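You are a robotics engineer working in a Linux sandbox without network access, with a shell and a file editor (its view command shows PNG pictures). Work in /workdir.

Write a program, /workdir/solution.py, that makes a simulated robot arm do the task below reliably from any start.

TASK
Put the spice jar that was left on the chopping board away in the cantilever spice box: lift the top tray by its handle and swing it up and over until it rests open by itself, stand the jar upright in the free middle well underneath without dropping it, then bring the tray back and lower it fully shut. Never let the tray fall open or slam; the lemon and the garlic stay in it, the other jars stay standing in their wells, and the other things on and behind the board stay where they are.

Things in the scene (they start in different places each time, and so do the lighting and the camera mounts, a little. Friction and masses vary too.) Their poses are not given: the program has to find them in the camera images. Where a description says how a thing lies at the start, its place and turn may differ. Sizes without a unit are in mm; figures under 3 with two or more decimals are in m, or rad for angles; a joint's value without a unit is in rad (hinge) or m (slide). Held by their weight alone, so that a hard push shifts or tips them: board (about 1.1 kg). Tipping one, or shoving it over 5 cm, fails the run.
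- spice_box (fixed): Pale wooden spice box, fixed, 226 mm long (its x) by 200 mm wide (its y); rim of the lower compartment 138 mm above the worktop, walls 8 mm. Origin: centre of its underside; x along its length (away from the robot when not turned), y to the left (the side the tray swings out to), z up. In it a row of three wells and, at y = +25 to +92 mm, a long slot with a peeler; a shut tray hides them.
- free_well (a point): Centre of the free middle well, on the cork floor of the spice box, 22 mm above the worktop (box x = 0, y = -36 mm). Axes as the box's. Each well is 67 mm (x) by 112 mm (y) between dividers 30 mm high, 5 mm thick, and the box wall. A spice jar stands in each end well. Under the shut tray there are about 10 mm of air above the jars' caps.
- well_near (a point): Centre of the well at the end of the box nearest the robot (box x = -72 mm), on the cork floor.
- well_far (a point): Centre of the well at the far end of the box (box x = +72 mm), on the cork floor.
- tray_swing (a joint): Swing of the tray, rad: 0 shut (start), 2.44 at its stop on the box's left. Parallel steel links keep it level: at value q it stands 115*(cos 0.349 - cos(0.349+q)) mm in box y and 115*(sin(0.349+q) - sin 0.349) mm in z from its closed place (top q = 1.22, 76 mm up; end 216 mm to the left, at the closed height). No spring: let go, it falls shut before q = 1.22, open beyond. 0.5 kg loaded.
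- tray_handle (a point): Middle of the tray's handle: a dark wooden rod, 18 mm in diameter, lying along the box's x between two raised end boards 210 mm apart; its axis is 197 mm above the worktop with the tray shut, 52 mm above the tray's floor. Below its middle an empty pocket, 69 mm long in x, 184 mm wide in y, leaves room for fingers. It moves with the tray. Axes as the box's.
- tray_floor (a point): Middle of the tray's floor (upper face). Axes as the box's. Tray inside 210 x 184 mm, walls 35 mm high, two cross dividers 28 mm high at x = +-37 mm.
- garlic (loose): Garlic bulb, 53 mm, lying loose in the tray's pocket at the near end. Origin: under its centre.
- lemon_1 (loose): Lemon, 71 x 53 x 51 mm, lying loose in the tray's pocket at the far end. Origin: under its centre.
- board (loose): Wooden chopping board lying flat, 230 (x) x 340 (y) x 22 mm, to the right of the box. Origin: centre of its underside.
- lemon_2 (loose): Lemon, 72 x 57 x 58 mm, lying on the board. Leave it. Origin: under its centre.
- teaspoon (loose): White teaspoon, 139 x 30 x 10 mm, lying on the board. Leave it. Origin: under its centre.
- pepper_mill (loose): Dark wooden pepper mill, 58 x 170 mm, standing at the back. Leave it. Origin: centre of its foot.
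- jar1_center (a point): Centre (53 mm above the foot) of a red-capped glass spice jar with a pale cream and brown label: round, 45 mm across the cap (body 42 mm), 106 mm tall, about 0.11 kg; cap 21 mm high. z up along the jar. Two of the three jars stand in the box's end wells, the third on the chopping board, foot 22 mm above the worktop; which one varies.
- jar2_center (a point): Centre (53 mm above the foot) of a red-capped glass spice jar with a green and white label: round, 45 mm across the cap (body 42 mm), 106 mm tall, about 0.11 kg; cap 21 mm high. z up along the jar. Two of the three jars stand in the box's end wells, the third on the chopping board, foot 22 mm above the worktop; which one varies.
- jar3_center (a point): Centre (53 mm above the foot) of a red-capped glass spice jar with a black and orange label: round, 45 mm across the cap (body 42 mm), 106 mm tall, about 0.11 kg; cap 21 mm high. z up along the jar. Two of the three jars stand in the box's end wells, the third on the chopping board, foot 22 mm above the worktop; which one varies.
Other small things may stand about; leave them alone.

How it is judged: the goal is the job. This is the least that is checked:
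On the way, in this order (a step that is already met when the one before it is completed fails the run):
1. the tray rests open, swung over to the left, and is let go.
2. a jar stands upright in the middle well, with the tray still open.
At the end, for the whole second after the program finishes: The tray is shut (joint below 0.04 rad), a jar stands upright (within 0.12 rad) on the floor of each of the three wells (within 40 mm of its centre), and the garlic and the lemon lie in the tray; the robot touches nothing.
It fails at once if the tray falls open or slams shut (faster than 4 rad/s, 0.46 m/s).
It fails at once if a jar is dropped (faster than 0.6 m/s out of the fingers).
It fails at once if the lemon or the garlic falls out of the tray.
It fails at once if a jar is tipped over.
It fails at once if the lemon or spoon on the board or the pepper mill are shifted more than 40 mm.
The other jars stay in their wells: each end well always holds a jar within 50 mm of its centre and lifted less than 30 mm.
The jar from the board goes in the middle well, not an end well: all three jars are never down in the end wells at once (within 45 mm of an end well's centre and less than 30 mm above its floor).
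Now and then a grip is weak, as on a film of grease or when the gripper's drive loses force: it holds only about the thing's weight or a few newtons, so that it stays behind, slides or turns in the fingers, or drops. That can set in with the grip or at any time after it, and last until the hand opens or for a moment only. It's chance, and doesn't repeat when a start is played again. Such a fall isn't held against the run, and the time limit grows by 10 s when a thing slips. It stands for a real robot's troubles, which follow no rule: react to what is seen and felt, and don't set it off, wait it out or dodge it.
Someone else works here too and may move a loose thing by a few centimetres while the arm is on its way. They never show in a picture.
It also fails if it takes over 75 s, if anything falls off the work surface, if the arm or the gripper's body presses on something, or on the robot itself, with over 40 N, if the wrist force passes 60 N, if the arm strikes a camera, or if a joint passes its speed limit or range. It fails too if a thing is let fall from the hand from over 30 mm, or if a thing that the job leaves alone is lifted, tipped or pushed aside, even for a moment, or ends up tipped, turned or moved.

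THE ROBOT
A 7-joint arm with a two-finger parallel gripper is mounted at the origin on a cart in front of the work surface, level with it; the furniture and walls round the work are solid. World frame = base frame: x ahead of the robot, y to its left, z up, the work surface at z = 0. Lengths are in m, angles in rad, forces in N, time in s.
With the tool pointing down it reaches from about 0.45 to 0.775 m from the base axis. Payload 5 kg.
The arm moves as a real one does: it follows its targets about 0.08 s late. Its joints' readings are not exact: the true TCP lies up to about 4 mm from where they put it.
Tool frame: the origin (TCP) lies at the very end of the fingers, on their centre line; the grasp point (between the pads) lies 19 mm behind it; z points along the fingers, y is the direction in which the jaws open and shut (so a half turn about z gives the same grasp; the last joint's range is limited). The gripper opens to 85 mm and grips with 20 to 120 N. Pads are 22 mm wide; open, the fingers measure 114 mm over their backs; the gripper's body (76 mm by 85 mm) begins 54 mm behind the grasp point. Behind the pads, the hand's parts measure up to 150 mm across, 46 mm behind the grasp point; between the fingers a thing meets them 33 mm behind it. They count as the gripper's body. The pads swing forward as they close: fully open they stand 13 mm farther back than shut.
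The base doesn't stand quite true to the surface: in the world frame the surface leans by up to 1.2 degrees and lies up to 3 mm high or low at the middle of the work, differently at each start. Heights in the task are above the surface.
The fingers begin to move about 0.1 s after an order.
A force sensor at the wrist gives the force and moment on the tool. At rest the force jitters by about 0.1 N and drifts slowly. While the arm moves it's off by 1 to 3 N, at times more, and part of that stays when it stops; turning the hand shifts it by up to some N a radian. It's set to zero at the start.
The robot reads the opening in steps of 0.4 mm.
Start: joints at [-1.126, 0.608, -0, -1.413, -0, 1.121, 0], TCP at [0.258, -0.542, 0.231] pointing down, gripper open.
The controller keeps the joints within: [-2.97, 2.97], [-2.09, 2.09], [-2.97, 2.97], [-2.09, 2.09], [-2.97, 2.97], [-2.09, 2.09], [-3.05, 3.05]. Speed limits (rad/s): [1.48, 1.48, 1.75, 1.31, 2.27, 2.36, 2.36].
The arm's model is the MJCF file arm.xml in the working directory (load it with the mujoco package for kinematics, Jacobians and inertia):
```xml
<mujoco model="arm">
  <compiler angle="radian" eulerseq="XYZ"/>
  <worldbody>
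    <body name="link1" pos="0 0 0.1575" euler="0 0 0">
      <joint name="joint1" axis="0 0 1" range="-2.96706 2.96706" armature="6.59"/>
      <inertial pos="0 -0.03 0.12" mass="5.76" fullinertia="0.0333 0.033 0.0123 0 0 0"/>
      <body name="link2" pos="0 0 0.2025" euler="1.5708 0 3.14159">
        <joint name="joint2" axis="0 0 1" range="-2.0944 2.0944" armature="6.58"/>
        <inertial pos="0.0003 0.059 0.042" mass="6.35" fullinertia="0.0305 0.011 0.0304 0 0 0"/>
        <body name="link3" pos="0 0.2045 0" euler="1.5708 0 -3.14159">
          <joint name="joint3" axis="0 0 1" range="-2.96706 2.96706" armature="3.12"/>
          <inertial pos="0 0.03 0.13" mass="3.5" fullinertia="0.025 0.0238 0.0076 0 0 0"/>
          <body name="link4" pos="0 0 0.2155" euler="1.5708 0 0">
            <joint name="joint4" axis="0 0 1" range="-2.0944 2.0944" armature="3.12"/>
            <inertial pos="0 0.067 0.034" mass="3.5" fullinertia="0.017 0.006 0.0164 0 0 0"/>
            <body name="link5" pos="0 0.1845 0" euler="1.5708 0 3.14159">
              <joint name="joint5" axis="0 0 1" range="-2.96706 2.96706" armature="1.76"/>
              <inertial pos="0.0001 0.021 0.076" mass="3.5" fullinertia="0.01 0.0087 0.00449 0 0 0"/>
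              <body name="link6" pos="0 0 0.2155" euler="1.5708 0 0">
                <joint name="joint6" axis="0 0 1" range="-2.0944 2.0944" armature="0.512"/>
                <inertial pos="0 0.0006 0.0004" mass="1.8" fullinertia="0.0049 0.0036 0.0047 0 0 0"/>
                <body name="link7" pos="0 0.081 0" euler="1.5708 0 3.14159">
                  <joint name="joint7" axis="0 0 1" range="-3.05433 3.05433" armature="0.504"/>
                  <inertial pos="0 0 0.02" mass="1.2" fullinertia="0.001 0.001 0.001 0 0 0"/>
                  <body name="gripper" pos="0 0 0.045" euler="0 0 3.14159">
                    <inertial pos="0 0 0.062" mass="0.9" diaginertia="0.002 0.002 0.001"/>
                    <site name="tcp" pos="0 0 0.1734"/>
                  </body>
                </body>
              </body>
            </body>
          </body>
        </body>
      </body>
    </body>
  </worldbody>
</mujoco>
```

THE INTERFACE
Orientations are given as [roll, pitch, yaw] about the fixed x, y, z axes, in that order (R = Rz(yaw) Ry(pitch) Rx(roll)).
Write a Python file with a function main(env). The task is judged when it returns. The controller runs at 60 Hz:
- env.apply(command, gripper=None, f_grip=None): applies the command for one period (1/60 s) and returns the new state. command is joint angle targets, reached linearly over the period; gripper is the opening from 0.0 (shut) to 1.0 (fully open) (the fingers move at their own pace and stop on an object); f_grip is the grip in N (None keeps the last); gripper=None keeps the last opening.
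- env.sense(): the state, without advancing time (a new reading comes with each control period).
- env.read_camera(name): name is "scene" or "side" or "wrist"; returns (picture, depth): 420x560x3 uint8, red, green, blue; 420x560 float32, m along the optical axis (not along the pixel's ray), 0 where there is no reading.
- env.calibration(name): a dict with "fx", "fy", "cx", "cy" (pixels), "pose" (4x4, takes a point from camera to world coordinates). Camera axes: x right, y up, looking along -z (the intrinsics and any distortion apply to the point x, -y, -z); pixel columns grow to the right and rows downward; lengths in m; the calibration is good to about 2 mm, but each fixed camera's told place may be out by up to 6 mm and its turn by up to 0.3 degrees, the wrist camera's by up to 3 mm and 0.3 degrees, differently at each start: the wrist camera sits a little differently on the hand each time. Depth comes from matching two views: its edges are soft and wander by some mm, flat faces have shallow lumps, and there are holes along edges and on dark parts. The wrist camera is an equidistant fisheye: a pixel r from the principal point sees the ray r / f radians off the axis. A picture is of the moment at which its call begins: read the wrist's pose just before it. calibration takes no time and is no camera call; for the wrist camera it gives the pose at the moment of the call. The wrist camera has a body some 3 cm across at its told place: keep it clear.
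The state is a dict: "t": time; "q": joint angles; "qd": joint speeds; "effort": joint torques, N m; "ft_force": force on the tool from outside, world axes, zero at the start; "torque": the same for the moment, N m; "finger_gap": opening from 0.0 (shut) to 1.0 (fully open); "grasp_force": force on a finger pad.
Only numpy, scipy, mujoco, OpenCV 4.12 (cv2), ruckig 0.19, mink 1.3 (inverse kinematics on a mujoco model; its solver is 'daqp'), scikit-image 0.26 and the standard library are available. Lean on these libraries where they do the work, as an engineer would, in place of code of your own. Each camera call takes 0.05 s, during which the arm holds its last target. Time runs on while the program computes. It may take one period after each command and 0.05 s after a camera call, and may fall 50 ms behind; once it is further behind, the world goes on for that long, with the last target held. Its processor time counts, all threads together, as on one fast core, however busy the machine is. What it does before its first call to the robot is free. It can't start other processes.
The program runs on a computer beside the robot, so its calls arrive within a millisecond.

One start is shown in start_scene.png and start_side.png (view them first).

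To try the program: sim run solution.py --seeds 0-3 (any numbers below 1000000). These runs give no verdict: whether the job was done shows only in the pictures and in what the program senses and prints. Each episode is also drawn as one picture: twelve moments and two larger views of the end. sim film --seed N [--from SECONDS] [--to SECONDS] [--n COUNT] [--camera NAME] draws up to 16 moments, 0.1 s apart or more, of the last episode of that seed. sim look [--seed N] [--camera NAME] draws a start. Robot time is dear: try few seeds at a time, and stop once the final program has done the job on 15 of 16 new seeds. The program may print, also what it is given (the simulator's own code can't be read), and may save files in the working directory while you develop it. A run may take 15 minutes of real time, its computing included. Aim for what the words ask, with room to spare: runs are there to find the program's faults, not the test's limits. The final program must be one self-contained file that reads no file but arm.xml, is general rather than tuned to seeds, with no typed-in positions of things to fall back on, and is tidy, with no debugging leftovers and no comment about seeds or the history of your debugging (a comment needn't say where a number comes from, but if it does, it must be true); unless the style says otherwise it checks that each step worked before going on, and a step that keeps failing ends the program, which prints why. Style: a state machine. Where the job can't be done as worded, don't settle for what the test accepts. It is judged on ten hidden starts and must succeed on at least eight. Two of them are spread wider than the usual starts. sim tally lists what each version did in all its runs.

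View /workdir/start_scene.png

View /workdir/start_side.png

```bash
cd /workdir; ls -la; sim --help; sim run --help; sim film --help; sim look --help; nproc; python -V
```

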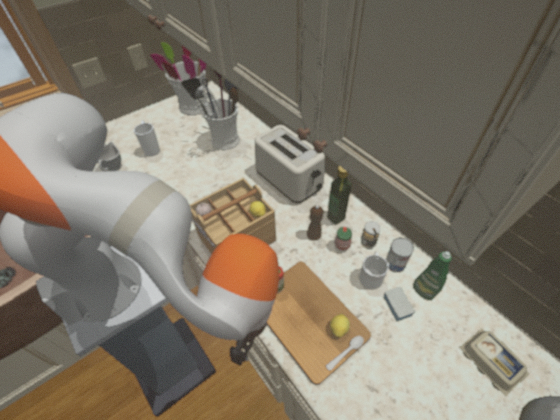

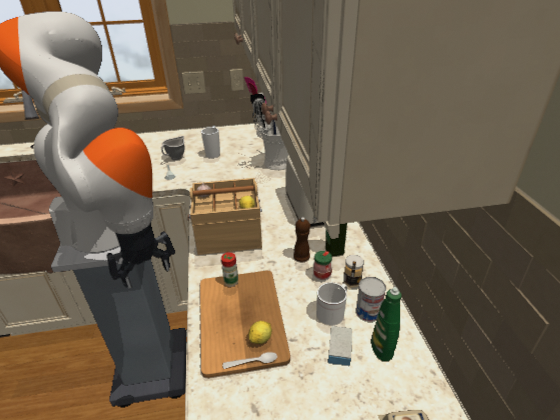

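```text
total 704
drwxr-xr-x  3 agent agent   4096 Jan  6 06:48 .
drwxr-xr-x 23 root  root    4096 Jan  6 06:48 ..
-rw-r--r--  1 agent agent   2247 Jan  1  1970 arm.xml
drwxr-xr-x  2 agent agent   4096 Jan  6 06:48 pics
-rw-r--r--  1 agent agent 391318 Jan  1  1970 start_scene.png
-rw-r--r--  1 agent agent 307765 Jan  1  1970 start_side.png
usage: sim [-h] {run,look,film,tally} ...

positional arguments:
  {run,look,film,tally}

options:
  -h, --help            show this help message and exit
usage: sim run [-h] [--seeds SEEDS] [--film] program

positional arguments:
  program

options:
  -h, --help     show this help message and exit
  --seeds SEEDS
  --film
usage: sim film [-h] [--seed SEED] [--from START] [--to STOP] [--n N]
                [--camera CAMERA]

options:
  -h, --help       show this help message and exit
  --seed SEED
  --from START
  --to STOP
  --n N
  --camera CAMERA
usage: sim look [-h] [--seed SEED] [--camera CAMERA]

options:
  -h, --help       show this help message and exit
  --seed SEED
  --camera CAMERA
4
Python 3.13.15
```

```bash
cd /workdir; for s in 0 1 2; do sim look --seed $s; done; sim look --seed 0 --camera wrist; ls pics
cat > grab0.py <<'E'
import numpy as np, pickle, time
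def main(env):
    d={}
    for n in ("scene","side","wrist"):
        c=env.calibration(n); im,de=env.read_camera(n); d[n]=(im,de,c); print(n,c)
    s=env.sense(); print(s); d['s']=s
    pickle.dump(d,open(f"/workdir/data/s_{int(time.time()*1000)}.pkl","wb"))
E
mkdir -p data; sim run grab0.py --seeds 0-5; ls data pics
```

```text
picture: /workdir/pics/look_1.png
picture: /workdir/pics/look_2.png
picture: /workdir/pics/look_3.png
picture: /workdir/pics/look_4.png
look_1.png
look_2.png
look_3.png
look_4.png
seed 0: ran (1.45 s)
  peaks (forces smoothed over 0.04 s; joint_speed as a share of its limit): {'wrist_N': 0.03, 'joint_speed': 0.0}
  printed:
    scene {'fx': 352.7209348177031, 'fy': 352.7209348177031, 'cx': 283.9413468722109, 'cy': 208.3448910674863, 'pose': array([[ 0.79191164,  0.47731026, -0.38085544,  0.14830596],
           [-0.60989158,  0.58747088, -0.53189305, -0.86123861],
           [-0.03013653,  0.65349283,  0.75633254,  1.06176747],
           [ 0.        ,  0.        ,  0.        ,  1.        ]])}
    side {'fx': 393.2130651383351, 'fy': 393.2130651383351, 'cx': 279.8613113680498, 'cy': 213.28787189373548, 'pose': array([[ 0.98582372,  0.11391339, -0.12318816,  0.46187013],
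           [-0.16634172,  0.56747604, -0.80641266, -1.26189746],
           [-0.02195487,  0.81547206,  0.57837989,  0.89490419],
           [ 0.        ,  0.        ,  0.        ,  1.        ]])}
    wrist {'fx': 325.19226210127806, 'fy': 325.19226210127806, 'cx': 279.4325556889196, 'cy': 212.00766218179638, 'pose': array([[-9.02828020e-01,  4.09806890e-01,  1.30230102e-01,
             2.79606161e-01],
           [-4.30001730e-01, -8.60228512e-01, -2.74053680e-01,
            -6.17096259e-01],
           [-2.81439291e-04, -3.03422510e-01,  9.52856076e-01,
             3.73195777e-01],
           [ 0.00000000e+00,  0.00000000e+00,  0.00000000e+00,
             1.00000000e+00]])}
    {'t': 0.15, 'q': array([-1.12599639e+00,  6.07800686e-01, -4.54468736e-07, -1.41319706e+00,
           -3.19538117e-06,  1.12059962e+00,  5.14656228e-07]), 'qd': array([-4.07091025e-04, -4.27481192e-05, -2.46446584e-04, -4.05967114e-04,
           -1.88499478e-04, -9.59283034e-04, -1.81011516e-04]), 'effort': array([-2.39655877e-01, -5.77914052e+01, -5.37813799e-01,  2.40824708e+01,
           -6.49067208e-01, -3.12241782e-02,  1.73337957e-03]), 'ft_force': array([-0.00312044,  0.0424282 , -0.04625338]), 'torque': array([ 0.01513657,  0.00643794, -0.00173069]), 'grasp_force': 0.0, 'finger_gap': 1.0003747072599531}
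seed 1: ran (1.45 s)
  peaks (forces smoothed over 0.04 s; joint_speed as a share of its limit): {'wrist_N': 0.03, 'joint_speed': 0.0}
  printed:
    scene {'fx': 352.7209348177031, 'fy': 352.7209348177031, 'cx': 283.9413468722109, 'cy': 208.3448910674863, 'pose': array([[ 0.79586183,  0.47009567, -0.38159403,  0.18188084],
           [-0.60528705,  0.60187643, -0.52093412, -0.82981954],
           [-0.01521642,  0.64556551,  0.76355329,  1.07708095],
           [ 0.        ,  0.        ,  0.        ,  1.        ]])}
    side {'fx': 393.2130651383351, 'fy': 393.2130651383351, 'cx': 279.8613113680498, 'cy': 213.28787189373548, 'pose': array([[ 0.98881468,  0.11050665, -0.10016892,  0.49453535],
           [-0.14692833,  0.6062454 , -0.78158722, -1.2458597 ],
           [-0.02564364,  0.78756256,  0.61570091,  0.93058769],
           [ 0.        ,  0.        ,  0.        ,  1.        ]])}
    wrist {'fx': 325.19226210127806, 'fy': 325.19226210127806, 'cx': 279.4325556889196, 'cy': 212.00766218179638, 'pose': array([[-9.02828006e-01,  4.09806913e-01,  1.30230127e-01,
             2.79608314e-01],
           [-4.30001759e-01, -8.60228540e-01, -2.74053547e-01,
            -6.17095527e-01],
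           [-2.81366296e-04, -3.03422401e-01,  9.52856111e-01,
             3.73195943e-01],
           [ 0.00000000e+00,  0.00000000e+00,  0.00000000e+00,
             1.00000000e+00]])}
    {'t': 0.15, 'q': array([-1.12600235e+00,  6.07795195e-01,  7.51384199e-07, -1.41320009e+00,
           -1.28534886e-06,  1.12060180e+00,  1.20837448e-07]), 'qd': array([ 4.85195356e-05, -6.70589375e-04, -2.13818192e-04,  2.39266076e-04,
            3.19942102e-04,  1.49643147e-04,  2.61829907e-04]), 'effort': array([ 9.21348628e-01, -5.79280668e+01,  4.63933756e-03,  2.40208172e+01,
           -6.06860690e-01, -6.63858755e-03,  5.17353041e-03]), 'ft_force': array([ 0.05183092, -0.00764494, -0.01683686]), 'torque': array([-0.00719347, -0.00193012, -0.00973972]), 'grasp_force': 0.0, 'finger_gap': 1.0003747072599531}
seed 2: ran (1.45 s)
  peaks (forces smoothed over 0.04 s; joint_speed as a share of its limit): {'wrist_N': 0.03, 'joint_speed': 0.0}
  printed:
    scene {'fx': 352.7209348177031, 'fy': 352.7209348177031, 'cx': 283.9413468722109, 'cy': 208.3448910674863, 'pose': array([[ 0.80170248,  0.45268907, -0.39031493,  0.13950535],
           [-0.59771292,  0.60331584, -0.52796711, -0.86451409],
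           [-0.00352176,  0.65656881,  0.75425791,  1.06335663],
           [ 0.        ,  0.        ,  0.        ,  1.        ]])}
    side {'fx': 393.2130651383351, 'fy': 393.2130651383351, 'cx': 279.8613113680498, 'cy': 213.28787189373548, 'pose': array([[ 0.98772996,  0.09880544, -0.12094222,  0.48100244],
           [-0.15567031,  0.56091194, -0.81310796, -1.26461724],
           [-0.01250155,  0.8219582 ,  0.5694106 ,  0.90639306],
           [ 0.        ,  0.        ,  0.        ,  1.        ]])}
    wrist {'fx': 325.19226210127806, 'fy': 325.19226210127806, 'cx': 279.4325556889196, 'cy': 212.00766218179638, 'pose': array([[-9.02828049e-01,  4.09806766e-01,  1.30230291e-01,
             2.79609363e-01],
           [-4.30001668e-01, -8.60228612e-01, -2.74053461e-01,
            -6.17093552e-01],
           [-2.81140172e-04, -3.03422394e-01,  9.52856113e-01,
             3.73196622e-01],
           [ 0.00000000e+00,  0.00000000e+00,  0.00000000e+00,
             1.00000000e+00]])}
    {'t': 0.15, 'q': array([-1.12599557e+00,  6.07796946e-01,  4.11204849e-06, -1.41320328e+00,
            9.23137472e-07,  1.12059855e+00,  4.67611861e-06]), 'qd': array([-0.00105747,  0.00049624,  0.00044707, -0.00027145, -0.00035964,
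            0.00012693, -0.00117047]), 'effort': array([-5.11497735e-01, -5.77602006e+01, -6.71365873e-01,  2.40913675e+01,
           -6.75673243e-01, -2.33025290e-02, -2.36264893e-03]), 'ft_force': array([-0.03305738, -0.00422884,  0.02791485]), 'torque': array([ 0.0064921 , -0.00443543, -0.0113567 ]), 'grasp_force': 0.0, 'finger_gap': 1.0003747072599531}
seed 3: ran (1.45 s)
  peaks (forces smoothed over 0.04 s; joint_speed as a share of its limit): {'wrist_N': 0.03, 'joint_speed': 0.0}
  printed:
    scene {'fx': 352.7209348177031, 'fy': 352.7209348177031, 'cx': 283.9413468722109, 'cy': 208.3448910674863, 'pose': array([[ 0.82208093,  0.40821927, -0.39691304,  0.13156179],
           [-0.56850435,  0.62694752, -0.53267214, -0.84417052],
           [ 0.03139661,  0.6635464 ,  0.74747604,  1.06330412],
           [ 0.        ,  0.        ,  0.        ,  1.        ]])}
    side {'fx': 393.2130651383351, 'fy': 393.2130651383351, 'cx': 279.8613113680498, 'cy': 213.28787189373548, 'pose': array([[ 0.98821597,  0.05268077, -0.14371478,  0.44305623],
           [-0.14711216,  0.58620277, -0.79669588, -1.25964247],
           [ 0.04227545,  0.80844978,  0.58704492,  0.90691549],
           [ 0.        ,  0.        ,  0.        ,  1.        ]])}
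    wrist {'fx': 325.19226210127806, 'fy': 325.19226210127806, 'cx': 279.4325556889196, 'cy': 212.00766218179638, 'pose': array([[-9.02828114e-01,  4.09806670e-01,  1.30230139e-01,
             2.79607200e-01],
           [-4.30001532e-01, -8.60228713e-01, -2.74053361e-01,
            -6.17096048e-01],
           [-2.81190449e-04, -3.03422239e-01,  9.52856162e-01,
             3.73195873e-01],
           [ 0.00000000e+00,  0.00000000e+00,  0.00000000e+00,
             1.00000000e+00]])}
    {'t': 0.15, 'q': array([-1.12599468e+00,  6.07807713e-01,  1.69239630e-06, -1.41320442e+00,
           -7.83663637e-07,  1.12059454e+00, -5.01284051e-07]), 'qd': array([-0.00050834,  0.00023901,  0.00058184,  0.00077171,  0.00057735,
            0.00033383,  0.00042471]), 'effort': array([-1.16392342e+00, -5.82637504e+01, -9.92915736e-01,  2.38864532e+01,
           -6.90012758e-01,  4.34556948e-03, -8.24971961e-03]), 'ft_force': array([ 0.00967802, -0.01297385, -0.06536249]), 'torque': array([-0.00548664,  0.00540461, -0.00623677]), 'grasp_force': 0.0, 'finger_gap': 1.0003747072599531}
seed 4: ran (1.45 s)
  peaks (forces smoothed over 0.04 s; joint_speed as a share of its limit): {'wrist_N': 0.06, 'joint_speed': 0.0}
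  printed:
    scene {'fx': 352.7209348177031, 'fy': 352.7209348177031, 'cx': 283.9413468722109, 'cy': 208.3448910674863, 'pose': array([[ 0.79729463,  0.47416279, -0.37348484,  0.17220308],
           [-0.60356663,  0.620825  , -0.50028356, -0.8233255 ],
           [-0.00534712,  0.62429638,  0.78116927,  1.10124481],
           [ 0.        ,  0.        ,  0.        ,  1.        ]])}
    side {'fx': 393.2130651383351, 'fy': 393.2130651383351, 'cx': 279.8613113680498, 'cy': 213.28787189373548, 'pose': array([[ 0.98869319,  0.08547403, -0.12320702,  0.47912488],
           [-0.14983556,  0.59557773, -0.7891999 , -1.24231707],
           [ 0.00592327,  0.79873735,  0.60165069,  0.93626665],
           [ 0.        ,  0.        ,  0.        ,  1.        ]])}
    wrist {'fx': 325.19226210127806, 'fy': 325.19226210127806, 'cx': 279.4325556889196, 'cy': 212.00766218179638, 'pose': array([[-9.02828049e-01,  4.09806851e-01,  1.30230025e-01,
             2.79608728e-01],
           [-4.30001669e-01, -8.60228583e-01, -2.74053554e-01,
            -6.17095650e-01],
           [-2.81433952e-04, -3.03422364e-01,  9.52856122e-01,
             3.73195887e-01],
           [ 0.00000000e+00,  0.00000000e+00,  0.00000000e+00,
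             1.00000000e+00]])}
    {'t': 0.15, 'q': array([-1.12600001e+00,  6.07799504e-01,  5.62258777e-06, -1.41319290e+00,
           -4.68520621e-06,  1.12059420e+00, -9.98789198e-07]), 'qd': array([ 4.98937849e-04, -5.85662923e-04,  7.21438772e-04, -1.04152973e-03,
            3.17720850e-05,  1.26732957e-03, -7.48453753e-05]), 'effort': array([ 7.28411053e-01, -5.80899428e+01, -9.08119232e-02,  2.39619418e+01,
           -6.10843172e-01,  1.15923245e-03, -3.26195102e-03]), 'ft_force': array([ 0.05246144, -0.02582959,  0.04074128]), 'torque': array([-0.00595024, -0.00468187, -0.00713322]), 'grasp_force': 0.0, 'finger_gap': 1.0003747072599531}
seed 5: ran (1.45 s)
  peaks (forces smoothed over 0.04 s; joint_speed as a share of its limit): {'wrist_N': 0.02, 'joint_speed': 0.0}
  printed:
    scene {'fx': 352.7209348177031, 'fy': 352.7209348177031, 'cx': 283.9413468722109, 'cy': 208.3448910674863, 'pose': array([[ 0.78233221,  0.47227061, -0.40609948,  0.15522857],
           [-0.62252425,  0.57141546, -0.53474099, -0.83996471],
           [-0.02049093,  0.67115187,  0.74103663,  1.05592137],
           [ 0.        ,  0.        ,  0.        ,  1.        ]])}
    side {'fx': 393.2130651383351, 'fy': 393.2130651383351, 'cx': 279.8613113680498, 'cy': 213.28787189373548, 'pose': array([[ 0.99092053,  0.09158218, -0.09843379,  0.4904295 ],
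           [-0.13303782,  0.56210522, -0.8162957 , -1.27259678],
           [-0.01942799,  0.82197958,  0.56918549,  0.89386129],
           [ 0.        ,  0.        ,  0.        ,  1.        ]])}
    wrist {'fx': 325.19226210127806, 'fy': 325.19226210127806, 'cx': 279.4325556889196, 'cy': 212.00766218179638, 'pose': array([[-9.02828073e-01,  4.09806753e-01,  1.30230161e-01,
             2.79608038e-01],
           [-4.30001617e-01, -8.60228615e-01, -2.74053533e-01,
            -6.17094137e-01],
           [-2.81277784e-04, -3.03422403e-01,  9.52856110e-01,
             3.73196398e-01],
           [ 0.00000000e+00,  0.00000000e+00,  0.00000000e+00,
             1.00000000e+00]])}
    {'t': 0.15, 'q': array([-1.12599800e+00,  6.07803457e-01, -1.50282687e-06, -1.41319896e+00,
            6.76535359e-06,  1.12060199e+00, -3.95216128e-06]), 'qd': array([ 3.57954958e-04, -9.29873815e-04, -4.03679223e-05,  2.28622604e-04,
           -4.17093331e-04, -3.57396828e-04, -1.74646495e-04]), 'effort': array([-3.88449028e-01, -5.75885805e+01, -6.13959606e-01,  2.41563474e+01,
           -6.67303691e-01, -4.19872675e-02,  5.66159300e-04]), 'ft_force': array([-0.0610253 , -0.09701308,  0.0389547 ]), 'torque': array([-0.00825051,  0.00452836,  0.00788538]), 'grasp_force': 0.0, 'finger_gap': 1.0003747072599531}
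6 run
data:
s_1799218133751.pkl
s_1799218133793.pkl
s_1799218135461.pkl
s_1799218136378.pkl
s_1799218145775.pkl
s_1799218145923.pkl

pics:
look_1.png
look_2.png
look_3.png
look_4.png
```

```bash
cd /workdir; cat > util.py <<'E'
import numpy as np, cv2, pickle, glob
def cloud(de,c,fish=False):
    v,u=np.mgrid[0:420,0:560]
    a=(u-c['cx'])/c['fx']; b=(v-c['cy'])/c['fy']
    if fish:
        r=np.hypot(a,b)+1e-9; k=np.tan(r)/r; a=a*k;b=b*k
    P=np.stack([a*de,-b*de,-de],-1)
    return P@c['pose'][:3,:3].T+c['pose'][:3,3]
def ortho(P,im,ok,x=(0.3,1.1),y=(-0.7,0.6),res=0.002,zmax=0.35):
    ok=ok&(P[...,2]<zmax)&(P[...,2]>-0.03)
    p=P[ok];c=im[ok];o=np.argsort(p[:,2]);p=p[o];c=c[o]
    H=int((x[1]-x[0])/res);W=int((y[1]-y[0])/res)
    i=((x[1]-p[:,0])/res).astype(int);j=((y[1]-p[:,1])/res).astype(int)
    m=(i>=0)&(i<H)&(j>=0)&(j<W)
    A=np.zeros((H,W,3),np.uint8);Z=np.zeros((H,W),np.uint8)
    A[i[m],j[m]]=c[m];Z[i[m],j[m]]=np.clip((p[m,2]+0.03)/0.26*255,1,255)
    Zc=cv2.applyColorMap(Z,cv2.COLORMAP_TURBO);Zc[Z==0]=0
    return A[...,::-1],Zc
E
python - <<'E'
from util import *
fs=sorted(glob.glob('data/s_*'))
ds=[pickle.load(open(f,'rb')) for f in fs]
cv2.imwrite('pics/a.png',np.vstack([np.hstack([d[n][0][...,::-1] for d in ds[k:k+3]]) for n in('side',) for k in (0,3)]+[np.hstack([d['wrist'][0][...,::-1] for d in ds[:3]])]))
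rows=[]
for d in ds[:3]:
    P=np.vstack([cloud(d[n][1],d[n][2]) for n in('scene','side')]);im=np.vstack([d[n][0] for n in('scene','side')]);ok=np.vstack([d[n][1]>0 for n in('scene','side')])
    rows.append(np.hstack(ortho(P,im,ok)))
    q=P[ok];m=(q[:,2]>0.4)&(q[:,0]>0.6)&(q[:,0]<1.0)&(abs(q[:,1])<0.4);print(np.percentile(q[m],[0.5,5,50],axis=0))
cv2.imwrite('pics/b.png',np.vstack(rows))
E
```

View /workdir/pics/a.png

View /workdir/pics/b.png

```text
[[ 0.60845295 -0.39879386  0.50633008]
 [ 0.62030521 -0.38709197  0.54490835]
 [ 0.62603323 -0.20625224  0.67272531]]
[[ 0.60451711 -0.39848469  0.50772101]
 [ 0.60677541 -0.38639286  0.55123156]
 [ 0.61153838 -0.19924939  0.66750003]]
[[ 0.60000813 -0.39661698  0.47804648]
 [ 0.60012589 -0.34689207  0.52322011]
 [ 0.60159013 -0.13380151  0.6189663 ]]
```

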